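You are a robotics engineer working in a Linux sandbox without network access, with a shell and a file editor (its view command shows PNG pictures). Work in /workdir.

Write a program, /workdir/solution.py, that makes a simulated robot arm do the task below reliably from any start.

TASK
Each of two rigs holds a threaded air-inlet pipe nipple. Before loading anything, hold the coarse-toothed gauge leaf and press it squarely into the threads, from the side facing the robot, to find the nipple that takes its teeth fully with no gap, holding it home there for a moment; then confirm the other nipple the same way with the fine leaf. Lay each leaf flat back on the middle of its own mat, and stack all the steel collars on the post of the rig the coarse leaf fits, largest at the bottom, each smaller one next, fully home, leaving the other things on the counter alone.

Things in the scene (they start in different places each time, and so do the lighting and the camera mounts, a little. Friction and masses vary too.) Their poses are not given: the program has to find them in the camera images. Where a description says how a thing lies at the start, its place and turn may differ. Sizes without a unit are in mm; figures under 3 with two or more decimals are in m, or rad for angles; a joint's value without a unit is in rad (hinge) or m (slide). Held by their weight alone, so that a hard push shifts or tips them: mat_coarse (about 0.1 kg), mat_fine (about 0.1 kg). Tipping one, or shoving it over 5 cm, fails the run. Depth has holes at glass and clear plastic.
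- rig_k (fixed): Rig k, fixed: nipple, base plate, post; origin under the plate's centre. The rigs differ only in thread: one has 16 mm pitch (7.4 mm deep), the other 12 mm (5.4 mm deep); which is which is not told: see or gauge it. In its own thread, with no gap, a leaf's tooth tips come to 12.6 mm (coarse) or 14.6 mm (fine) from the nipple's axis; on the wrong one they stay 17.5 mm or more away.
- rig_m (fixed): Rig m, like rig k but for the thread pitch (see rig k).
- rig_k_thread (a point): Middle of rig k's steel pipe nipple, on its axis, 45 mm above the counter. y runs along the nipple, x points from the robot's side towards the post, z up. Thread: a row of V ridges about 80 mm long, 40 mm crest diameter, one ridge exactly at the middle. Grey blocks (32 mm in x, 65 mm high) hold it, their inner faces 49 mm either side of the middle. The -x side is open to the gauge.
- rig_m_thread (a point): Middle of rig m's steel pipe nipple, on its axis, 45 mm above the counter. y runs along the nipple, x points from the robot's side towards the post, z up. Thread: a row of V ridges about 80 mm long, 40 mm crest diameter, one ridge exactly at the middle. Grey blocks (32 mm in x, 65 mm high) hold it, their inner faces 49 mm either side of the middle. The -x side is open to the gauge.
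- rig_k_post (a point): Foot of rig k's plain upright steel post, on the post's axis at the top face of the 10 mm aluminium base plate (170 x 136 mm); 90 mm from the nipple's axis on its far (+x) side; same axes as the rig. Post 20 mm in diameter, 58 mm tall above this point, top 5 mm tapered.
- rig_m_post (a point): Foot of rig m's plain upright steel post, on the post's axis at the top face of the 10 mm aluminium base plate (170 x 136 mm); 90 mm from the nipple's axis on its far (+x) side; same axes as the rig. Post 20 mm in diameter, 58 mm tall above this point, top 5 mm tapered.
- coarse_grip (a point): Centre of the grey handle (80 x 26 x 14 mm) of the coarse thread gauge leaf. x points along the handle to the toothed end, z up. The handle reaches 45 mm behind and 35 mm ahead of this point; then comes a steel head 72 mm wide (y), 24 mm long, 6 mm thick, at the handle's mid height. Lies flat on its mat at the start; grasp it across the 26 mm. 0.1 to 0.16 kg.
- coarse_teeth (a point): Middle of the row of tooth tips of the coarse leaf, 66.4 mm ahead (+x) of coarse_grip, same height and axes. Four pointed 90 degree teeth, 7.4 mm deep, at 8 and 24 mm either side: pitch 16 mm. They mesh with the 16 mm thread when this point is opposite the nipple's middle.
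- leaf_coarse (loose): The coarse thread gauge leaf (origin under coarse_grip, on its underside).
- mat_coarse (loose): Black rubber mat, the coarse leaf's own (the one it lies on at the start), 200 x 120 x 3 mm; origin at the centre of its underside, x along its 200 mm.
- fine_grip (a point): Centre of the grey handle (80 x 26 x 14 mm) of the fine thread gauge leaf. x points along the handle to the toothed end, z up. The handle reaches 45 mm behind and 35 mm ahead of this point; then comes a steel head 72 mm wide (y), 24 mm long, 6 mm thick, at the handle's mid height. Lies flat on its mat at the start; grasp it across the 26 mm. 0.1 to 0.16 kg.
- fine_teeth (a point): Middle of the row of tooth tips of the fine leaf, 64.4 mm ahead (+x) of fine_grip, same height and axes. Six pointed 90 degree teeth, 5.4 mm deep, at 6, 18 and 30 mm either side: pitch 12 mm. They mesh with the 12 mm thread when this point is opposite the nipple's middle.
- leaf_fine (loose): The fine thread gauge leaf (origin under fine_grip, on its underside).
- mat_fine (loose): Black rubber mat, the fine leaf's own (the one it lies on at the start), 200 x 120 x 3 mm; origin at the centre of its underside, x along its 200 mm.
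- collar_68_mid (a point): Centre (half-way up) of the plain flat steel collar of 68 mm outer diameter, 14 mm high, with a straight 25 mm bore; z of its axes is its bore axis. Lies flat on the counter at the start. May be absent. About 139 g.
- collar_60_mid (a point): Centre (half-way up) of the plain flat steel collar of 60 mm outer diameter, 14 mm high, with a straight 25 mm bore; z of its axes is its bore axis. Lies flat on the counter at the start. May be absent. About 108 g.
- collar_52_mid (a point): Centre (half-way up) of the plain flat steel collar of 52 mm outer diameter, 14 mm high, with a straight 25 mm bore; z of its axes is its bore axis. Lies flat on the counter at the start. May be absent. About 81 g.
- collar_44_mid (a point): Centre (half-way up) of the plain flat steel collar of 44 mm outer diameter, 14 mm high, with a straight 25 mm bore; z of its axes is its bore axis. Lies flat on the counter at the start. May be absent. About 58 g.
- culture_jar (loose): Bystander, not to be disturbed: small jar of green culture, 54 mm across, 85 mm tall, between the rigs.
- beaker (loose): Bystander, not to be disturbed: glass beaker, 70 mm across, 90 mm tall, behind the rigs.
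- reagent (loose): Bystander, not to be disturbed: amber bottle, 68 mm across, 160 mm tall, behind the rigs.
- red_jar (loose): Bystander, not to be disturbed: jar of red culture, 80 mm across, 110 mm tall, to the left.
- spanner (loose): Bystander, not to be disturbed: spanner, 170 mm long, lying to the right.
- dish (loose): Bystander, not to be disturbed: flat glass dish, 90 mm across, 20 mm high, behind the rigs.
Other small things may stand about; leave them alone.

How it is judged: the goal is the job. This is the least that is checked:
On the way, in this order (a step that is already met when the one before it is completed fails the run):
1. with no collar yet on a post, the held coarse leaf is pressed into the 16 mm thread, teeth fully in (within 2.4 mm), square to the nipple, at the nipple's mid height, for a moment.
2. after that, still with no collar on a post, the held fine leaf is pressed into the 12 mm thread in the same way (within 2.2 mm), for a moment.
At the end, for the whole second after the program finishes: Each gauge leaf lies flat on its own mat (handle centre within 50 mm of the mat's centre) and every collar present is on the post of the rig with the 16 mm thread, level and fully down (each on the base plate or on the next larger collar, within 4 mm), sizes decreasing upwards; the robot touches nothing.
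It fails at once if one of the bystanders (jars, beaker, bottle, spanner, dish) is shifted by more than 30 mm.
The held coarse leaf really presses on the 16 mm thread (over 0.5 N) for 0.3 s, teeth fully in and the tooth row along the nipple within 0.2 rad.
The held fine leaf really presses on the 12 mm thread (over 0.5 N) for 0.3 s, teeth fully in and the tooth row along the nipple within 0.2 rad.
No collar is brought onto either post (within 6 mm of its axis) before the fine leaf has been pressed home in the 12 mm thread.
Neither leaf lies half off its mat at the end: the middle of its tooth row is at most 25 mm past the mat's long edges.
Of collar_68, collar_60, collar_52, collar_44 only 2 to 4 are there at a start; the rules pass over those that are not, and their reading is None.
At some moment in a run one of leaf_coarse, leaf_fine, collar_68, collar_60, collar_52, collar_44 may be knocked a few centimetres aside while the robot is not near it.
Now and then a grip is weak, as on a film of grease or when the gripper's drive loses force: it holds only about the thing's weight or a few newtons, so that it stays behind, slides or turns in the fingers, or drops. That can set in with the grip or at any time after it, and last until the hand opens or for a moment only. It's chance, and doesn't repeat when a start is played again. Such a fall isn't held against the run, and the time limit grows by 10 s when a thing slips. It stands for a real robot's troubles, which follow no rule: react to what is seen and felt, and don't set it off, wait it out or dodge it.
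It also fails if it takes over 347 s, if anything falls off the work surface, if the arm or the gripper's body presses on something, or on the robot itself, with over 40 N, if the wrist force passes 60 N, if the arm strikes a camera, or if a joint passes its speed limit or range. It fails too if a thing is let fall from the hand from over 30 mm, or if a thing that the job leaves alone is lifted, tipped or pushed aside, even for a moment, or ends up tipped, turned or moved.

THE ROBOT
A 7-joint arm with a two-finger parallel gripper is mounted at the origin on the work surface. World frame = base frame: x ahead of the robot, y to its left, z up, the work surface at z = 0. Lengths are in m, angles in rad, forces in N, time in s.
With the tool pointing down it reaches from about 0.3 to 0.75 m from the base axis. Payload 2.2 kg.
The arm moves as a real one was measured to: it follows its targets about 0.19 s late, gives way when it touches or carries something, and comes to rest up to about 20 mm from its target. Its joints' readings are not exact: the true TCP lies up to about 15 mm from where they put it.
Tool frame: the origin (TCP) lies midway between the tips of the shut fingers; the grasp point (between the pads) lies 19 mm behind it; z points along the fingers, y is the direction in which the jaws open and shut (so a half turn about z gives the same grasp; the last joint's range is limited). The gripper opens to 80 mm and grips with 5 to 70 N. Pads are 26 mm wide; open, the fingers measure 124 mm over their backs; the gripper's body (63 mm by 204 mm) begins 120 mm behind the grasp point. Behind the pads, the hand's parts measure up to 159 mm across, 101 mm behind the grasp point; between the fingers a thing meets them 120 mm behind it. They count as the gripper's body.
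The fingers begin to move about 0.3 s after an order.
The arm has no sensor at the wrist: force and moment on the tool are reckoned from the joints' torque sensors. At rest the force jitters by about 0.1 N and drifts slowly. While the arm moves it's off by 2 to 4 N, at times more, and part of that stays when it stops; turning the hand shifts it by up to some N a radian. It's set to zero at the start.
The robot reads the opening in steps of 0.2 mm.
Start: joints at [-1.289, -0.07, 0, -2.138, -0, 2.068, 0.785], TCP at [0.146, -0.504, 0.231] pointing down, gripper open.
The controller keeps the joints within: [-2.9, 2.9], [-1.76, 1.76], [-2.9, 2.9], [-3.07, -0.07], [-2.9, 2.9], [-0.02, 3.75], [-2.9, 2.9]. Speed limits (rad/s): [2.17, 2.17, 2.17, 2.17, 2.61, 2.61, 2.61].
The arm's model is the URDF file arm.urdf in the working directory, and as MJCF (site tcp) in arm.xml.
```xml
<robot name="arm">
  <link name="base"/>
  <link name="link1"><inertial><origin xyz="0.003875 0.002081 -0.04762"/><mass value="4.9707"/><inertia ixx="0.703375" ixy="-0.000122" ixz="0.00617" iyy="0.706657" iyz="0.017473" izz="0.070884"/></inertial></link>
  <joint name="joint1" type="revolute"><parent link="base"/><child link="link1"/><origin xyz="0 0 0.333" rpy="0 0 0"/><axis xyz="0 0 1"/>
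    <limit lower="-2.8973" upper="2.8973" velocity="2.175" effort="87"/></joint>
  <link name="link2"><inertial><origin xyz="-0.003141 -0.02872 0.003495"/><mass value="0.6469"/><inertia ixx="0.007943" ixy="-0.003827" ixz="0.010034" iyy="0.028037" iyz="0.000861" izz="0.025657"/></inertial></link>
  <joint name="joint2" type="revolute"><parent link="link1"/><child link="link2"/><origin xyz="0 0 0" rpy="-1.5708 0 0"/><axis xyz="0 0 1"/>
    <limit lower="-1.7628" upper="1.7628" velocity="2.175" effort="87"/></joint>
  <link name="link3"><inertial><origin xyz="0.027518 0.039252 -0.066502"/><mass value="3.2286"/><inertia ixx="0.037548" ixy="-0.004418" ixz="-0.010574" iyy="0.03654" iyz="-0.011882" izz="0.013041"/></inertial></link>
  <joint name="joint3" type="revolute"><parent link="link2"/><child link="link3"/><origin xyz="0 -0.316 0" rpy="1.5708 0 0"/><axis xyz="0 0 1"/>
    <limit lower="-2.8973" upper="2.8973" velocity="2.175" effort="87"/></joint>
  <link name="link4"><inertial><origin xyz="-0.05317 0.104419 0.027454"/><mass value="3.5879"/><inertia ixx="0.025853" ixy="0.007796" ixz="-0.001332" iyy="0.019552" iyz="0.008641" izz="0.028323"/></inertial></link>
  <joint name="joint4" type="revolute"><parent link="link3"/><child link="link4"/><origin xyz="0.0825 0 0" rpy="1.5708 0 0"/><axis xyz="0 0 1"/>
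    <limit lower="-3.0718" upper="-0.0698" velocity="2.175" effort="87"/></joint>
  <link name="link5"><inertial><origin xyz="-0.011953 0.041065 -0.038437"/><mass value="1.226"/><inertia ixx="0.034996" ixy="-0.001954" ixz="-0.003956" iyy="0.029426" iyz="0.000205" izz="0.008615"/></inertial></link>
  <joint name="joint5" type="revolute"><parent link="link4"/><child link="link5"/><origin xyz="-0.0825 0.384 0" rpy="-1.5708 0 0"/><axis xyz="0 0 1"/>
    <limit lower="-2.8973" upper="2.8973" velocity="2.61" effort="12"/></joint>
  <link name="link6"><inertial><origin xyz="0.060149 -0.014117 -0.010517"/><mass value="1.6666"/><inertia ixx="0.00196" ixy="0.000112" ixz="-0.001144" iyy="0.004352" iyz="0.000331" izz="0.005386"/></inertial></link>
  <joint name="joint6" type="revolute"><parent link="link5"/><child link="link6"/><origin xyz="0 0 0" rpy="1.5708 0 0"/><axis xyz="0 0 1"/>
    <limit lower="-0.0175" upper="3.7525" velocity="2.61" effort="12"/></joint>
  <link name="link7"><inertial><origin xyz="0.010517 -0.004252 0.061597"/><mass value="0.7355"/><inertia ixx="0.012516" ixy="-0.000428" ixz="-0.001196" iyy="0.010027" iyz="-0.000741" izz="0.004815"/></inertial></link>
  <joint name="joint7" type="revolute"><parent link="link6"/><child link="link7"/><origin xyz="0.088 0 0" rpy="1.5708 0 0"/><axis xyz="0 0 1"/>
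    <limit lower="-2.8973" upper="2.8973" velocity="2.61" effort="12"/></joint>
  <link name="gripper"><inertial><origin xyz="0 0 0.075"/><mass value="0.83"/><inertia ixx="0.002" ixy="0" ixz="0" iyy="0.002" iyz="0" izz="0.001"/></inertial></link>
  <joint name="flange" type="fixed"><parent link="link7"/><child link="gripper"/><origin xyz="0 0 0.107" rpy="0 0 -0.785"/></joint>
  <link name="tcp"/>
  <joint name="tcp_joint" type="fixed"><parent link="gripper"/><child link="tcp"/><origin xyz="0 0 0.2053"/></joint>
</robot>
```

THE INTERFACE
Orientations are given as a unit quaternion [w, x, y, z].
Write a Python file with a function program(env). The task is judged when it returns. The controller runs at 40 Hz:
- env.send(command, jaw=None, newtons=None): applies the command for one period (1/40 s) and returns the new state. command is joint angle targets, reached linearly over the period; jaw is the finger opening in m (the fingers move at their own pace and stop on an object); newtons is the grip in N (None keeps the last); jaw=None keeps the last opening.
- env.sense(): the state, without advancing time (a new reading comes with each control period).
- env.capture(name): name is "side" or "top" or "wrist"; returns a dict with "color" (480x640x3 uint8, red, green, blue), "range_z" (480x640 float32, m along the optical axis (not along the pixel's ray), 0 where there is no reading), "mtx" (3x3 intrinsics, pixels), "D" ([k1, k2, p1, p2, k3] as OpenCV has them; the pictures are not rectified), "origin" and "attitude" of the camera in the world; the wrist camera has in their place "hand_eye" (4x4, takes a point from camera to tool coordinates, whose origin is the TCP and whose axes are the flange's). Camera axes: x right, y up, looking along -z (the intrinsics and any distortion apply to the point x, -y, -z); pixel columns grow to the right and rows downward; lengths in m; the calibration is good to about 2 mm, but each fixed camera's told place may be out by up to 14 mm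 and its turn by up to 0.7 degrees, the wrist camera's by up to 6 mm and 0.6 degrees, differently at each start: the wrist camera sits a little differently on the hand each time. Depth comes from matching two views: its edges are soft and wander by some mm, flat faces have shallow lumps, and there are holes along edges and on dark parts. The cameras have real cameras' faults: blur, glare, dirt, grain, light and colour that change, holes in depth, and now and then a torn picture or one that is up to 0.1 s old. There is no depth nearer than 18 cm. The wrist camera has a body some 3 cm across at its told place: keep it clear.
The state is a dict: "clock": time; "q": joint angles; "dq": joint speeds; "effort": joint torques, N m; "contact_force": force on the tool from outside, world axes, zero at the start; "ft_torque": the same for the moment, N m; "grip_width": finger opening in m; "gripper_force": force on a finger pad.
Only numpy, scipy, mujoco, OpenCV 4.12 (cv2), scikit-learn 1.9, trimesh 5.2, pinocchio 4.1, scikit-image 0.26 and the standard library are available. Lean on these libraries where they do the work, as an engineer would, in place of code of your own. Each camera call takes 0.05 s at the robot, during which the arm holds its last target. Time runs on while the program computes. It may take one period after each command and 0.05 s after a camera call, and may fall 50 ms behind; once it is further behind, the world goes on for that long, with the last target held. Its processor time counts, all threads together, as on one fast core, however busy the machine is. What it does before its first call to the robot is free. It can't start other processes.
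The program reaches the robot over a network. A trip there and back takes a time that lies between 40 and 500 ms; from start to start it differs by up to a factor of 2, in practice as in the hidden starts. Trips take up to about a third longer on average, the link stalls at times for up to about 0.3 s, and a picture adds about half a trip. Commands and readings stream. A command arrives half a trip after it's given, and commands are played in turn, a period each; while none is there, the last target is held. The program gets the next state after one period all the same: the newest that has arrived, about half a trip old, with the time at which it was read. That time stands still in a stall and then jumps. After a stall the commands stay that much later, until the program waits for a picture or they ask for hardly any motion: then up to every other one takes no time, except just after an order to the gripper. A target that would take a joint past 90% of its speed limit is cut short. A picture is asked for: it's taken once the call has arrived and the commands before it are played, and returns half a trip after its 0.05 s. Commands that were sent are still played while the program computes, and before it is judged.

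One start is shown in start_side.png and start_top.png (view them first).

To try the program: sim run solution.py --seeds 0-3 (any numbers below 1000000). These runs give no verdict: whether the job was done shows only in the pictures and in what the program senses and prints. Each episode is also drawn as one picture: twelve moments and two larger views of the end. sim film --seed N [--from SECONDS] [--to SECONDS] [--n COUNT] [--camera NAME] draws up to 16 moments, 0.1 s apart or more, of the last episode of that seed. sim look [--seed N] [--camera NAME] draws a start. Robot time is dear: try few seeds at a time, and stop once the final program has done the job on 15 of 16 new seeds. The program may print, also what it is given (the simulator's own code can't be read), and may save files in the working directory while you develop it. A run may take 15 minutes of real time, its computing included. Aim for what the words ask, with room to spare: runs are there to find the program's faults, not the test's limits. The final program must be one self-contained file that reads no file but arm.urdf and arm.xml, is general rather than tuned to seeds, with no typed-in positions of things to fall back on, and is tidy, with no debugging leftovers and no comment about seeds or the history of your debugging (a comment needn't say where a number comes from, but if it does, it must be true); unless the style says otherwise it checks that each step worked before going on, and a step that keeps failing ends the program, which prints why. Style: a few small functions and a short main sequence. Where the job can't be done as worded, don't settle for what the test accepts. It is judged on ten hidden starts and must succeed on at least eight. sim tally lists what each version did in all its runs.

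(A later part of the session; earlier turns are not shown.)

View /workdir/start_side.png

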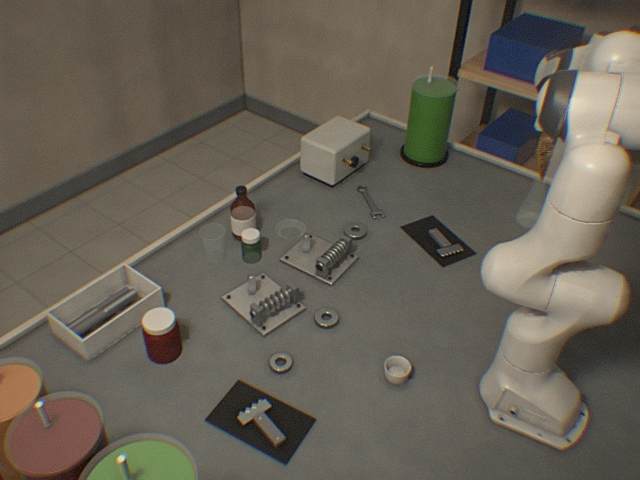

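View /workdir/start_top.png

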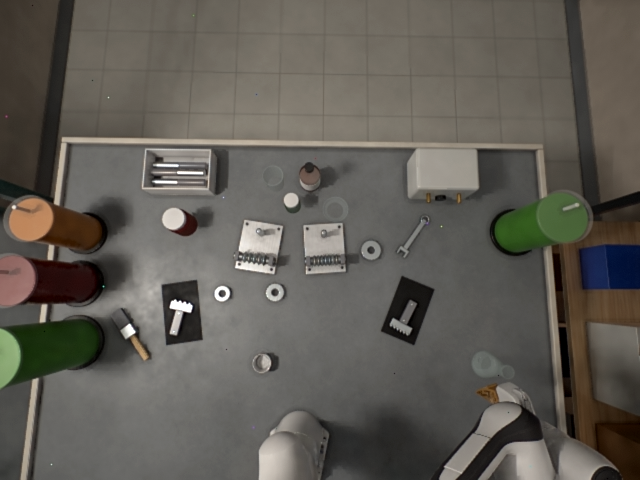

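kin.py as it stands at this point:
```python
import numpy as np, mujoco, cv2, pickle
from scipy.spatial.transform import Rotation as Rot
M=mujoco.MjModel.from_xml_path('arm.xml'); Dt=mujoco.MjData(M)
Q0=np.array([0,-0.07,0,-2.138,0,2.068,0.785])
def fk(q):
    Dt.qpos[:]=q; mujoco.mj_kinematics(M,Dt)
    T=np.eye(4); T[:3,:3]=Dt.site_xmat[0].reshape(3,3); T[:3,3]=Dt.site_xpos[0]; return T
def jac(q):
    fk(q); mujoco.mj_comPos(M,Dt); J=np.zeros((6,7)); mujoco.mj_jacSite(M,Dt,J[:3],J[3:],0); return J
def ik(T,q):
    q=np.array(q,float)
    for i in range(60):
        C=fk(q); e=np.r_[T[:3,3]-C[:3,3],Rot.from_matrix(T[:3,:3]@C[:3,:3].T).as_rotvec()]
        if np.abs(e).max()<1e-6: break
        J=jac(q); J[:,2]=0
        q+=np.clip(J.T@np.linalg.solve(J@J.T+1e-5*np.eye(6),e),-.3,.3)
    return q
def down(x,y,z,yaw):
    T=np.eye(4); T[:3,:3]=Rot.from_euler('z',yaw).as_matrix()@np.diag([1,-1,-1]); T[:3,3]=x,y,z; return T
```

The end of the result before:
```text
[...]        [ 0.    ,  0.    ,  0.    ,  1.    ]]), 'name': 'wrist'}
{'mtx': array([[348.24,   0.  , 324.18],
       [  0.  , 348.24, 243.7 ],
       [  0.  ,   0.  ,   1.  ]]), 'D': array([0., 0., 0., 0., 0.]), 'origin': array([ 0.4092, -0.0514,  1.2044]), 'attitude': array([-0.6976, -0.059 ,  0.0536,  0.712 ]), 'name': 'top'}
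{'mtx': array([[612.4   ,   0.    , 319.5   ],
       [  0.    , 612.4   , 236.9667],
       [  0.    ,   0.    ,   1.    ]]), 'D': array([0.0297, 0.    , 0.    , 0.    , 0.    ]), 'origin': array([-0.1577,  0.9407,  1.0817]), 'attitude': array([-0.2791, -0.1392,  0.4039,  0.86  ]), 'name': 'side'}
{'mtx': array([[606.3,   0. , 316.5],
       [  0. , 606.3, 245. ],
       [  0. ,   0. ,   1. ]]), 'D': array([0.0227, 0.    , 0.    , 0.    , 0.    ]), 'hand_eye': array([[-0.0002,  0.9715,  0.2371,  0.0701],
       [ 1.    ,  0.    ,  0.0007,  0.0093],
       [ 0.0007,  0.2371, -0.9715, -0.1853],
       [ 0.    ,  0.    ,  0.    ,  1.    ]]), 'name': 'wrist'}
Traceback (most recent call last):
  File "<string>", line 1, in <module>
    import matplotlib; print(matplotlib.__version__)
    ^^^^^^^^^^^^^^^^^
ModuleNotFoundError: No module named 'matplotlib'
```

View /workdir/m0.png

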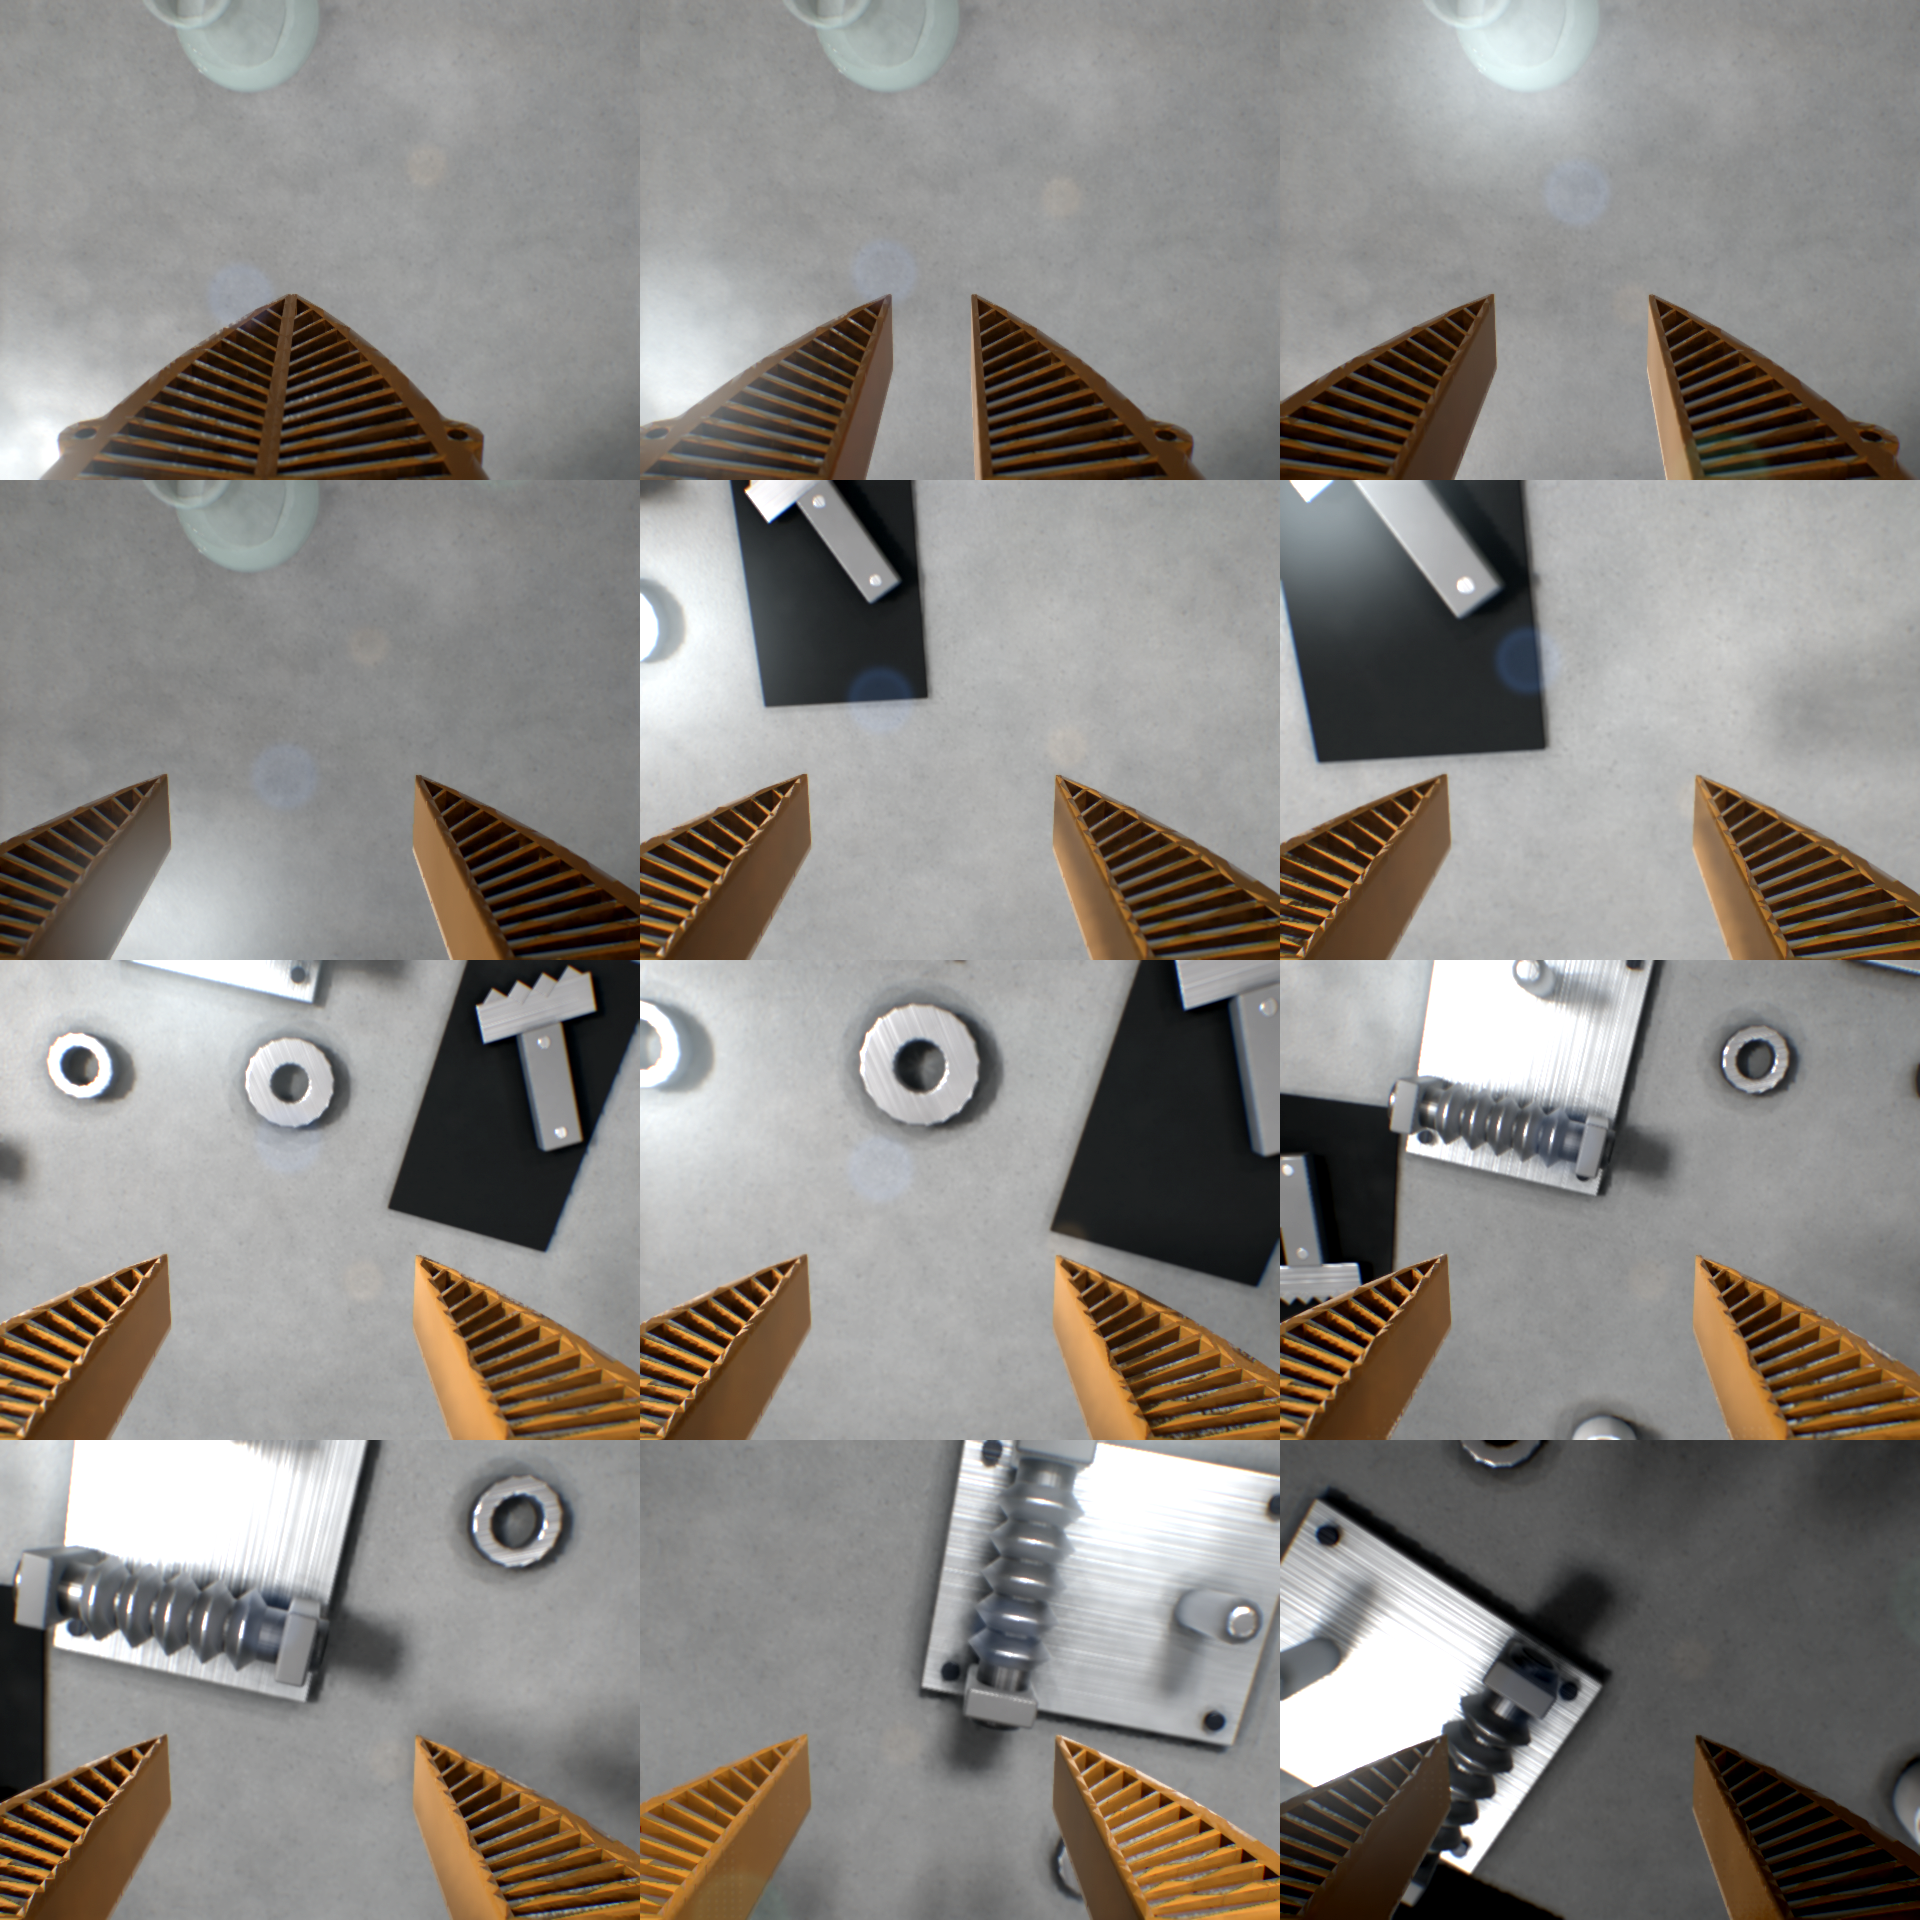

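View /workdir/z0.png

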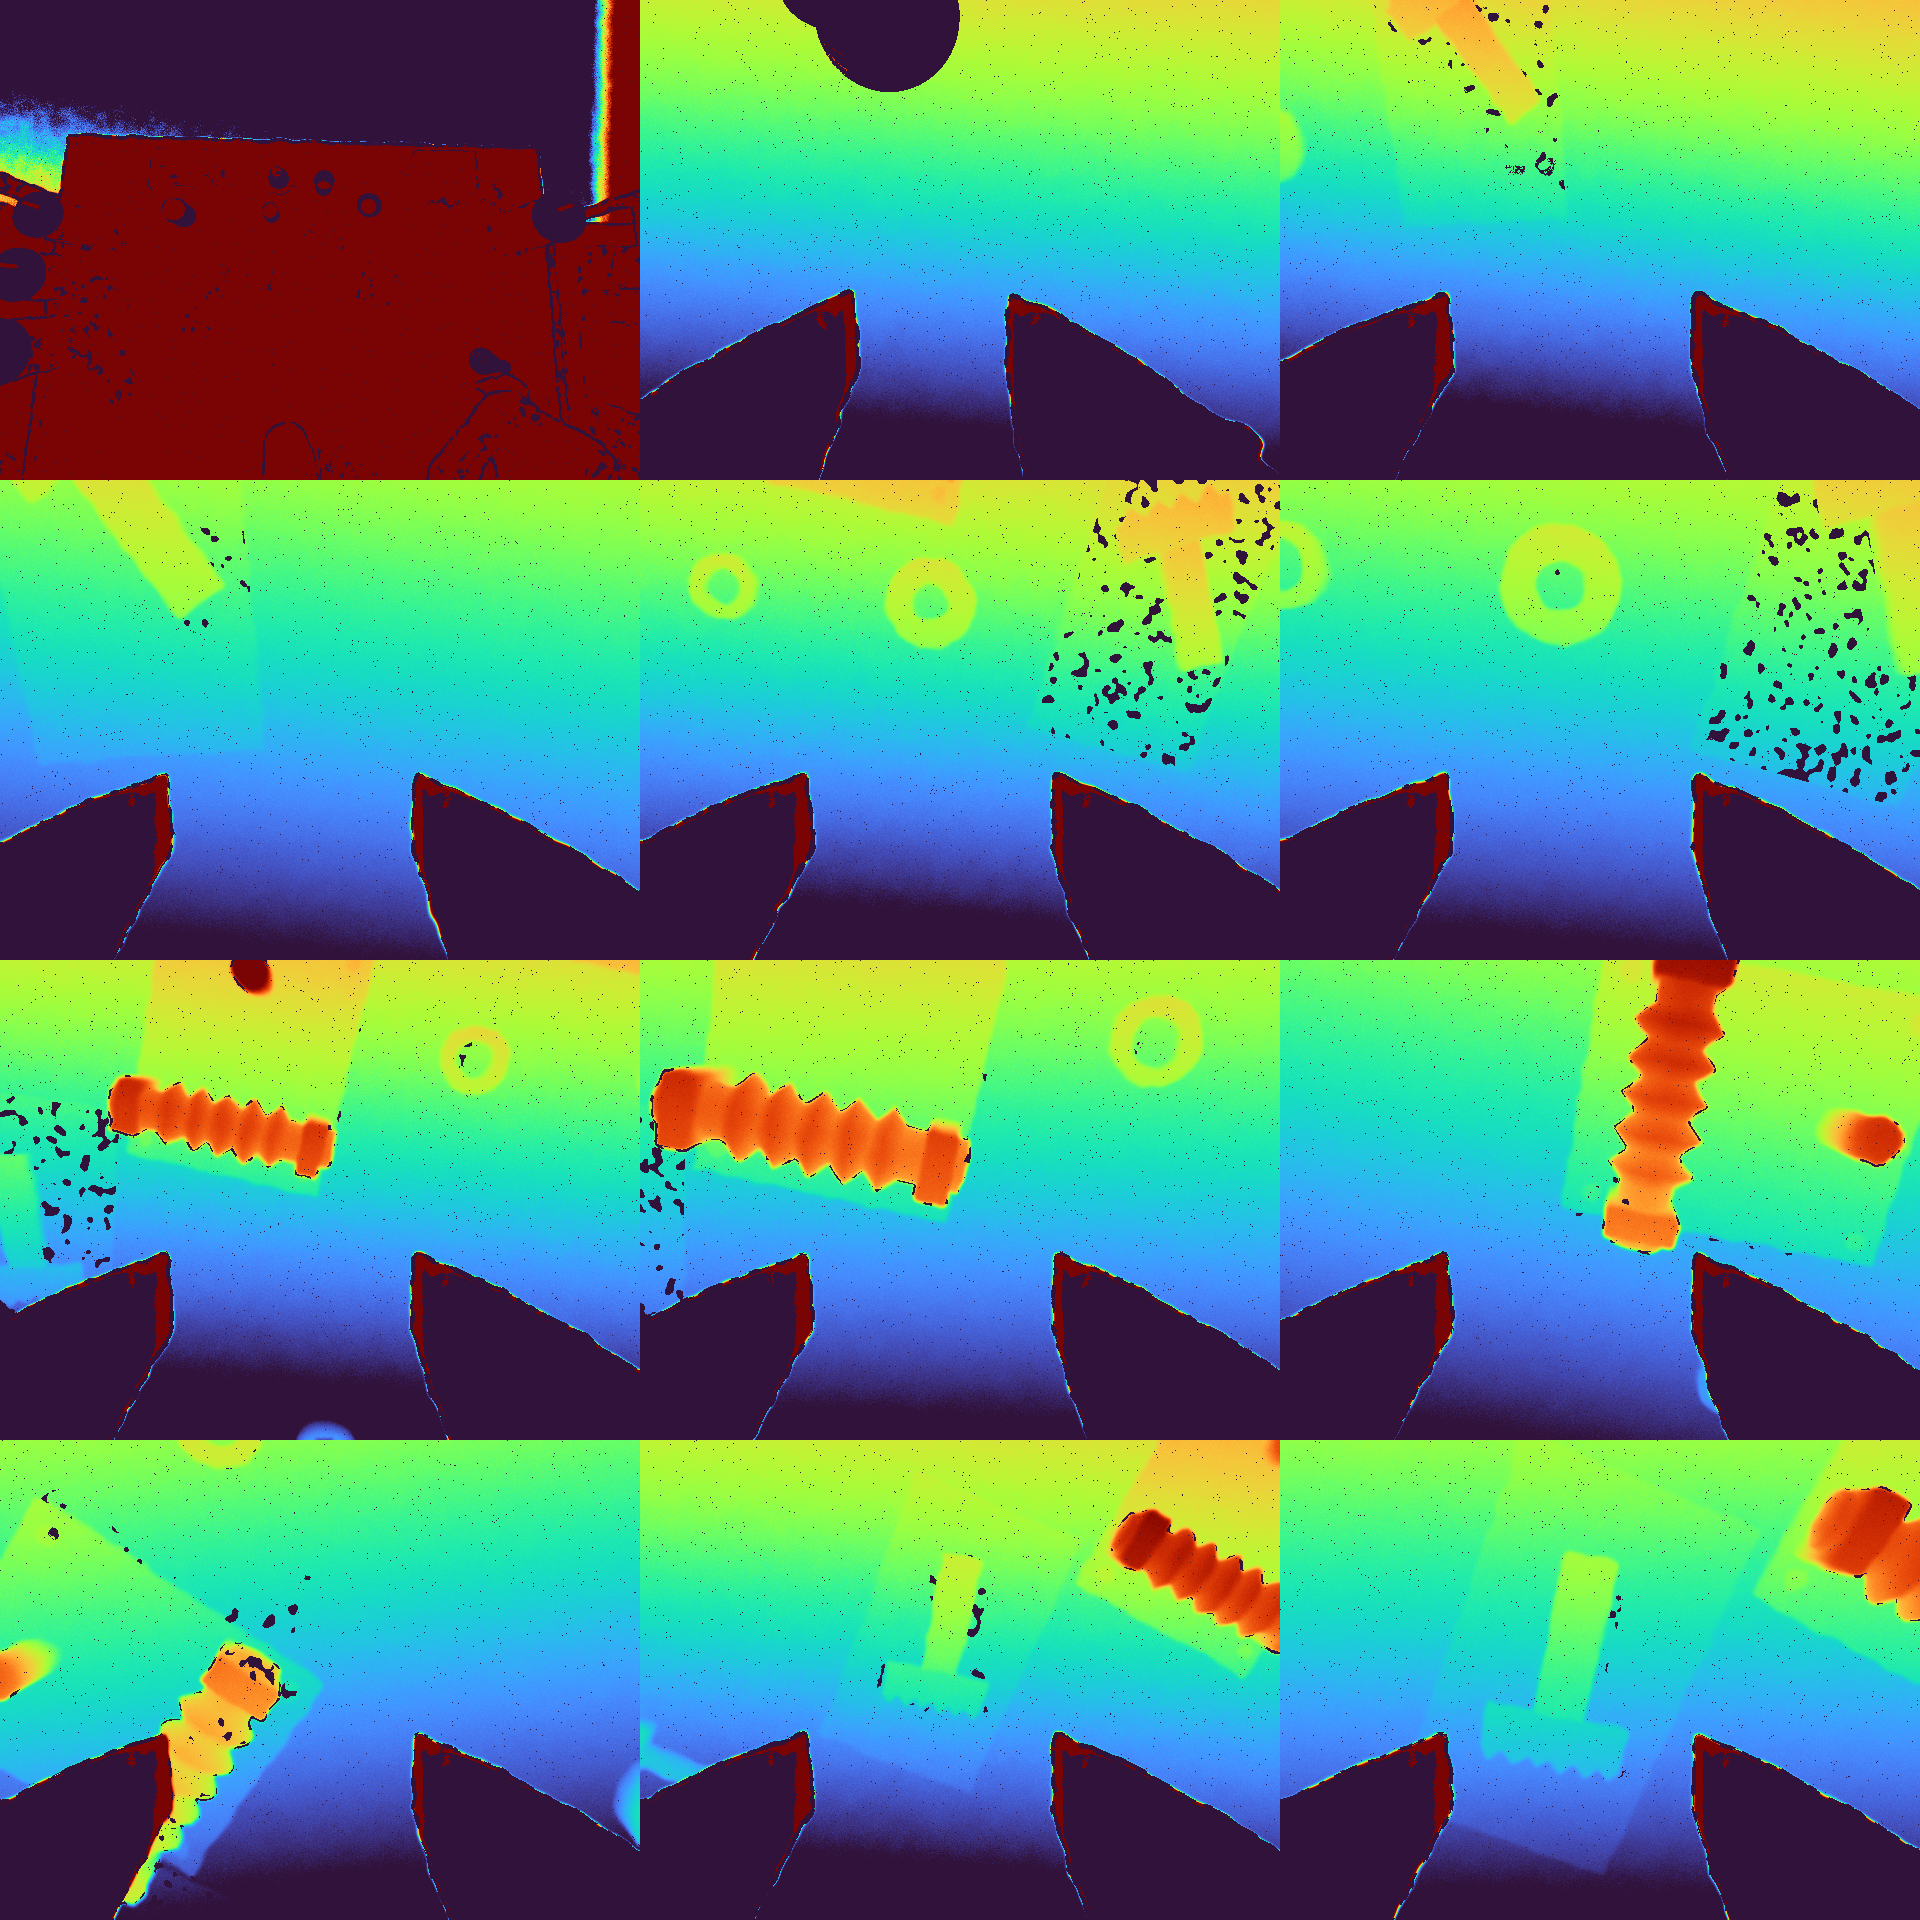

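```bash
cd /workdir; cat > v2.py <<'E'
from kin import *
import glob
np.set_printoptions(precision=4,suppress=True,linewidth=150)
def cloud(c):
    u,v=np.meshgrid(np.arange(640.),np.arange(480.))
    n=cv2.undistortPoints(np.stack([u,v],-1).reshape(-1,1,2),c['mtx'],c['D']).reshape(480,640,2)
    z=c['range_z']; P=np.dstack([n[...,0]*z,-n[...,1]*z,-z])
    if 'hand_eye' in c: T=fk(c['state']['q'])@c['hand_eye']
    else:
        T=np.eye(4); T[:3,:3]=Rot.from_quat(c['attitude'],scalar_first=True).as_matrix(); T[:3,3]=c['origin']
    return P@T[:3,:3].T+T[:3,3],z>0,P
if __name__=='__main__':
  out=[]
  for k,f in enumerate(sorted(glob.glob('d/probe_*.pkl'))):
    log,pics=pickle.load(open(f,'rb'))
    for i,c in enumerate(pics):
        W,ok,P=cloud(c); m=ok&(abs(W[...,2])<.03)&(W[...,0]<.8)&(abs(W[...,1])<.7)
        p=W[m]; keep=np.ones(len(p),bool); ctr=p.mean(0)
        A=np.c_[p[:,:2]-ctr[:2],np.ones(len(p))]
        for t in (.01,.005,.003,.002,.002):
            co=np.linalg.lstsq(A[keep],p[keep,2],rcond=None)[0]; r=p[:,2]-A@co; keep=abs(r)<t*(3 if c['name']!='wrist' else 1)
        print(c['name'],ctr[:2],co,r[keep].std().round(4))
        if i in(0,3,11,13,15,17):
            h=W[...,2]-(W[...,:2]-ctr[:2])@co[:2]-co[2]
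            out.append(cv2.applyColorMap(np.uint8(np.clip((h+.005)/.025,0,1)*255*ok),cv2.COLORMAP_TURBO))
        if i==8:
            t=(P@c['hand_eye'][:3,:3].T+c['hand_eye'][:3,3])[ok&(c['range_z']<.23)]
            for s in(-1,1):
                u=t[t[:,1]*s>0]; print(len(u),np.percentile(u,[5,50,95],axis=0))
  cv2.imwrite('m.png',np.vstack([np.hstack(out[i:i+3]) for i in (0,3,6,9)]))
  for i in range(470,560,3): print(i,round(log[i][1]['clock'],3),log[i][0]-log[470][0],log[i][1]['q']-log[470][0],log[i][1]['contact_force'].round(1))
E
python v2.py
```

View /workdir/m.png

```text
top [0.3221 0.0447] [0.005  0.0027 0.0061] 0.0025
top [0.3219 0.0445] [0.005  0.0027 0.0061] 0.0025
top [0.322  0.0445] [0.005  0.0027 0.0062] 0.0025
side [0.3278 0.0856] [ 0.0091  0.0054 -0.0013] 0.0029
wrist [ 0.1302 -0.4942] [-0.0168 -0.0198  0.0047] 0.0008
wrist [ 0.1236 -0.4972] [-0.0167 -0.0199  0.0048] 0.0008
wrist [ 0.1237 -0.5007] [-0.0167 -0.0198  0.0049] 0.0008
wrist [ 0.1273 -0.4994] [-0.0167 -0.0198  0.0048] 0.0008
wrist [ 0.1301 -0.4936] [-0.0168 -0.0198  0.0047] 0.0008
1653 [[-0.0209 -0.0585 -0.0177]
 [-0.0019 -0.0393 -0.0101]
 [ 0.008  -0.0382  0.0158]]
1106 [[-0.021   0.0405 -0.0176]
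 [ 0.      0.0418 -0.0102]
 [ 0.0084  0.0633  0.0167]]
wrist [ 0.3815 -0.3315] [ 0.0001 -0.0261  0.0048] 0.0009
wrist [ 0.4068 -0.3405] [ 0.0088 -0.0175  0.0053] 0.001
wrist [ 0.4469 -0.1416] [ 0.011  -0.0269  0.0047] 0.0009
wrist [ 0.4541 -0.1367] [ 0.0121 -0.0288  0.0047] 0.0009
wrist [0.4442 0.1136] [ 0.0184 -0.0149  0.0045] 0.0008
wrist [0.453  0.1081] [ 0.0201 -0.0098  0.0047] 0.0008
wrist [0.4493 0.1345] [0.0608 0.0098 0.0071] 0.0011
wrist [0.4345 0.1097] [ 0.0152 -0.01    0.0041] 0.0007
wrist [0.3904 0.3265] [ 0.0246 -0.0085  0.0046] 0.0009
wrist [0.4081 0.3261] [ 0.0251 -0.0067  0.0052] 0.001
top [0.3137 0.0416] [-0.0027  0.0103 -0.0069] 0.0025
top [0.3141 0.0419] [-0.0026  0.0102 -0.0069] 0.0025
top [0.313  0.0406] [-0.0025  0.0102 -0.0069] 0.0025
side [0.3151 0.082 ] [-0.0059 -0.0019 -0.0084] 0.0028
wrist [ 0.1308 -0.4946] [-0.011  -0.0154  0.0075] 0.0008
wrist [ 0.119  -0.5009] [-0.0108 -0.0154  0.0077] 0.0008
wrist [ 0.1207 -0.5024] [-0.0109 -0.0153  0.0077] 0.0008
wrist [ 0.1254 -0.5004] [-0.0109 -0.0153  0.0077] 0.0008
wrist [ 0.1306 -0.4939] [-0.0109 -0.0153  0.0075] 0.0008
1397 [[-0.0225 -0.0633 -0.0176]
 [-0.0005 -0.0443 -0.0108]
 [ 0.0098 -0.0435  0.0114]]
941 [[-0.0311  0.0353 -0.0173]
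 [-0.0001  0.0372 -0.0095]
 [ 0.0102  0.0606  0.0195]]
wrist [ 0.3795 -0.3351] [-0.0006 -0.0198  0.0079] 0.0008
wrist [ 0.4063 -0.3397] [ 0.0027 -0.0205  0.0074] 0.0008
wrist [ 0.4471 -0.1423] [ 0.0063 -0.0173  0.0074] 0.0008
wrist [ 0.454 -0.138] [ 0.0086 -0.0143  0.007 ] 0.0007
wrist [0.4461 0.1191] [ 0.0162 -0.0085  0.0073] 0.0008
wrist [0.4552 0.1178] [ 0.0148 -0.0067  0.0068] 0.0007
wrist [0.4476 0.1404] [ 0.0147 -0.0125  0.0065] 0.0007
wrist [0.4392 0.1148] [ 0.0194 -0.0057  0.0064] 0.0007
wrist [0.3943 0.3204] [ 0.0195 -0.0025  0.0075] 0.0008
wrist [0.4109 0.3223] [ 0.0182 -0.0003  0.0071] 0.0007
470 13.775 [0. 0. 0. 0. 0. 0. 0.] [ 0.0002 -0.0314  0.0015  0.0444  0.     -0.0889  0.0229] [ 3.7  3.9 -0.1]
473 13.858 [-0.      0.0104  0.     -0.0111 -0.      0.0215  0.    ] [ 0.0002 -0.025   0.0015  0.0366  0.     -0.0743  0.0229] [0.8 5.1 0.7]
476 13.933 [-0.      0.0213  0.     -0.0227 -0.      0.044   0.    ] [ 0.0002 -0.0175  0.0015  0.0284  0.     -0.0585  0.0229] [1.9 4.4 0.6]
479 14.008 [-0.      0.0325  0.     -0.0345 -0.      0.067   0.    ] [ 0.0002 -0.0085  0.0015  0.0192  0.     -0.0404  0.0229] [3.  3.9 1.6]
482 14.083 [-0.      0.0437  0.     -0.0464 -0.      0.09    0.    ] [ 0.0002  0.0017  0.0015  0.0092  0.     -0.0205  0.0229] [2.9 3.9 2.3]
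485 14.158 [-0.      0.0546  0.     -0.058  -0.      0.1126  0.    ] [ 0.0002  0.0127  0.0015 -0.0016  0.      0.0009  0.0229] [1.7 4.9 2.1]
488 14.225 [-0.     0.065  0.    -0.069 -0.     0.134  0.   ] [ 0.0002  0.0229  0.0015 -0.0115  0.      0.0208  0.0229] [2.4 4.4 2.1]
491 14.3 [-0.      0.0747  0.     -0.0793 -0.      0.1541  0.    ] [ 0.0002  0.0346  0.0015 -0.023   0.      0.0436  0.0229] [ 2.2  2.8 -0.6]
494 14.392 [-0.      0.0835  0.     -0.0887 -0.      0.1722  0.    ] [ 0.0002  0.049   0.0015 -0.0371  0.      0.0716  0.0229] [1.3 2.3 1.7]
497 14.458 [-0.      0.0912  0.     -0.0969 -0.      0.1881  0.    ] [ 0.0002  0.0592  0.0015 -0.0472  0.      0.0915  0.0229] [1.6 3.9 0.1]
500 14.517 [-0.      0.0977  0.     -0.1038 -0.      0.2015  0.    ] [ 0.0002  0.0677  0.0015 -0.0557  0.      0.1082  0.0229] [1.4 4.8 1.2]
503 14.617 [-0.      0.103   0.     -0.1094 -0.      0.2123  0.    ] [ 0.0002  0.0813  0.0015 -0.0694  0.      0.1349  0.0229] [1.1 4.  0. ]
506 14.683 [-0.      0.1069  0.     -0.1136 -0.      0.2205  0.    ] [ 0.0002  0.0895  0.0015 -0.0776  0.      0.1509  0.0229] [3.1 4.5 0.9]
509 14.75 [-0.      0.1096  0.     -0.1164 -0.      0.2261  0.    ] [ 0.0002  0.0967  0.0015 -0.0849  0.      0.1652  0.0229] [ 1.9  3.7 -0.3]
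512 14.842 [-0.      0.1113  0.     -0.1182 -0.      0.2294  0.    ] [ 0.0002  0.105   0.0015 -0.0934  0.      0.1817  0.0229] [2.3 5.8 0.3]
515 14.908 [-0.     0.112  0.    -0.119 -0.     0.231  0.   ] [ 0.0002  0.1098  0.0015 -0.0983  0.      0.1913  0.0229] [0.  5.1 1.6]
518 14.983 [-0.      0.1122  0.     -0.1192 -0.      0.2313  0.    ] [ 0.0002  0.1139  0.0015 -0.1027  0.      0.1995  0.0229] [3.4 2.  0.6]
521 15.067 [-0.      0.1122  0.     -0.1192 -0.      0.2314  0.    ] [ 0.0002  0.1169  0.0015 -0.1059  0.      0.2058  0.0229] [2.2 3.2 0.5]
524 15.142 [-0.      0.1122  0.     -0.1192 -0.      0.2314  0.    ] [ 0.0002  0.1184  0.0015 -0.1077  0.      0.2091  0.0229] [1.8 2.  2.1]
527 15.208 [-0.      0.1122  0.     -0.1192 -0.      0.2314  0.    ] [ 0.0002  0.1188  0.0015 -0.1085  0.      0.2105  0.0229] [2.  2.9 0.8]
530 15.283 [-0.      0.1122  0.     -0.1192 -0.      0.2314  0.    ] [ 0.0002  0.1188  0.0015 -0.1088  0.      0.211   0.0229] [1.8 3.5 0.1]
533 15.367 [-0.      0.1122  0.     -0.1192 -0.      0.2314  0.    ] [ 0.0002  0.1188  0.0015 -0.1088  0.      0.2114  0.0229] [2.3 3.2 0.8]
536 15.433 [-0.      0.1122  0.     -0.1192 -0.      0.2314  0.    ] [ 0.0002  0.1188  0.0015 -0.1088  0.      0.2115  0.0229] [2.4 3.3 0.7]
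539 15.517 [-0.      0.1122  0.     -0.1192 -0.      0.2314  0.    ] [ 0.0002  0.1188  0.0015 -0.1088  0.      0.2115  0.0229] [2.4 3.1 0.3]
542 15.533 [-0.      0.1122  0.     -0.1192 -0.      0.2314  0.    ] [ 0.0002  0.1188  0.0015 -0.1088  0.      0.2115  0.0229] [2.4 3.1 0.2]
545 15.658 [-0.      0.1122  0.     -0.1192 -0.      0.2314  0.    ] [ 0.0002  0.1188  0.0015 -0.1088  0.      0.2116  0.0229] [2.3 3.1 0.2]
548 15.717 [-0.      0.1122  0.     -0.1192 -0.      0.2314  0.    ] [ 0.0002  0.1188  0.0015 -0.1088  0.      0.2116  0.0229] [2.4 3.  0.1]
551 15.817 [-0.      0.1122  0.     -0.1192 -0.      0.2314  0.    ] [ 0.0002  0.1188  0.0015 -0.1088  0.      0.2116  0.0229] [2.2 3.1 0.1]
554 15.883 [-0.      0.1122  0.     -0.1192 -0.      0.2314  0.    ] [ 0.0002  0.1188  0.0015 -0.1088  0.      0.2116  0.0229] [2.  3.1 0.2]
557 15.95 [-0.      0.1122  0.     -0.1192 -0.      0.2314  0.    ] [ 0.0002  0.1188  0.0015 -0.1088  0.      0.2116  0.0229] [1.9 3.  0.2]
```

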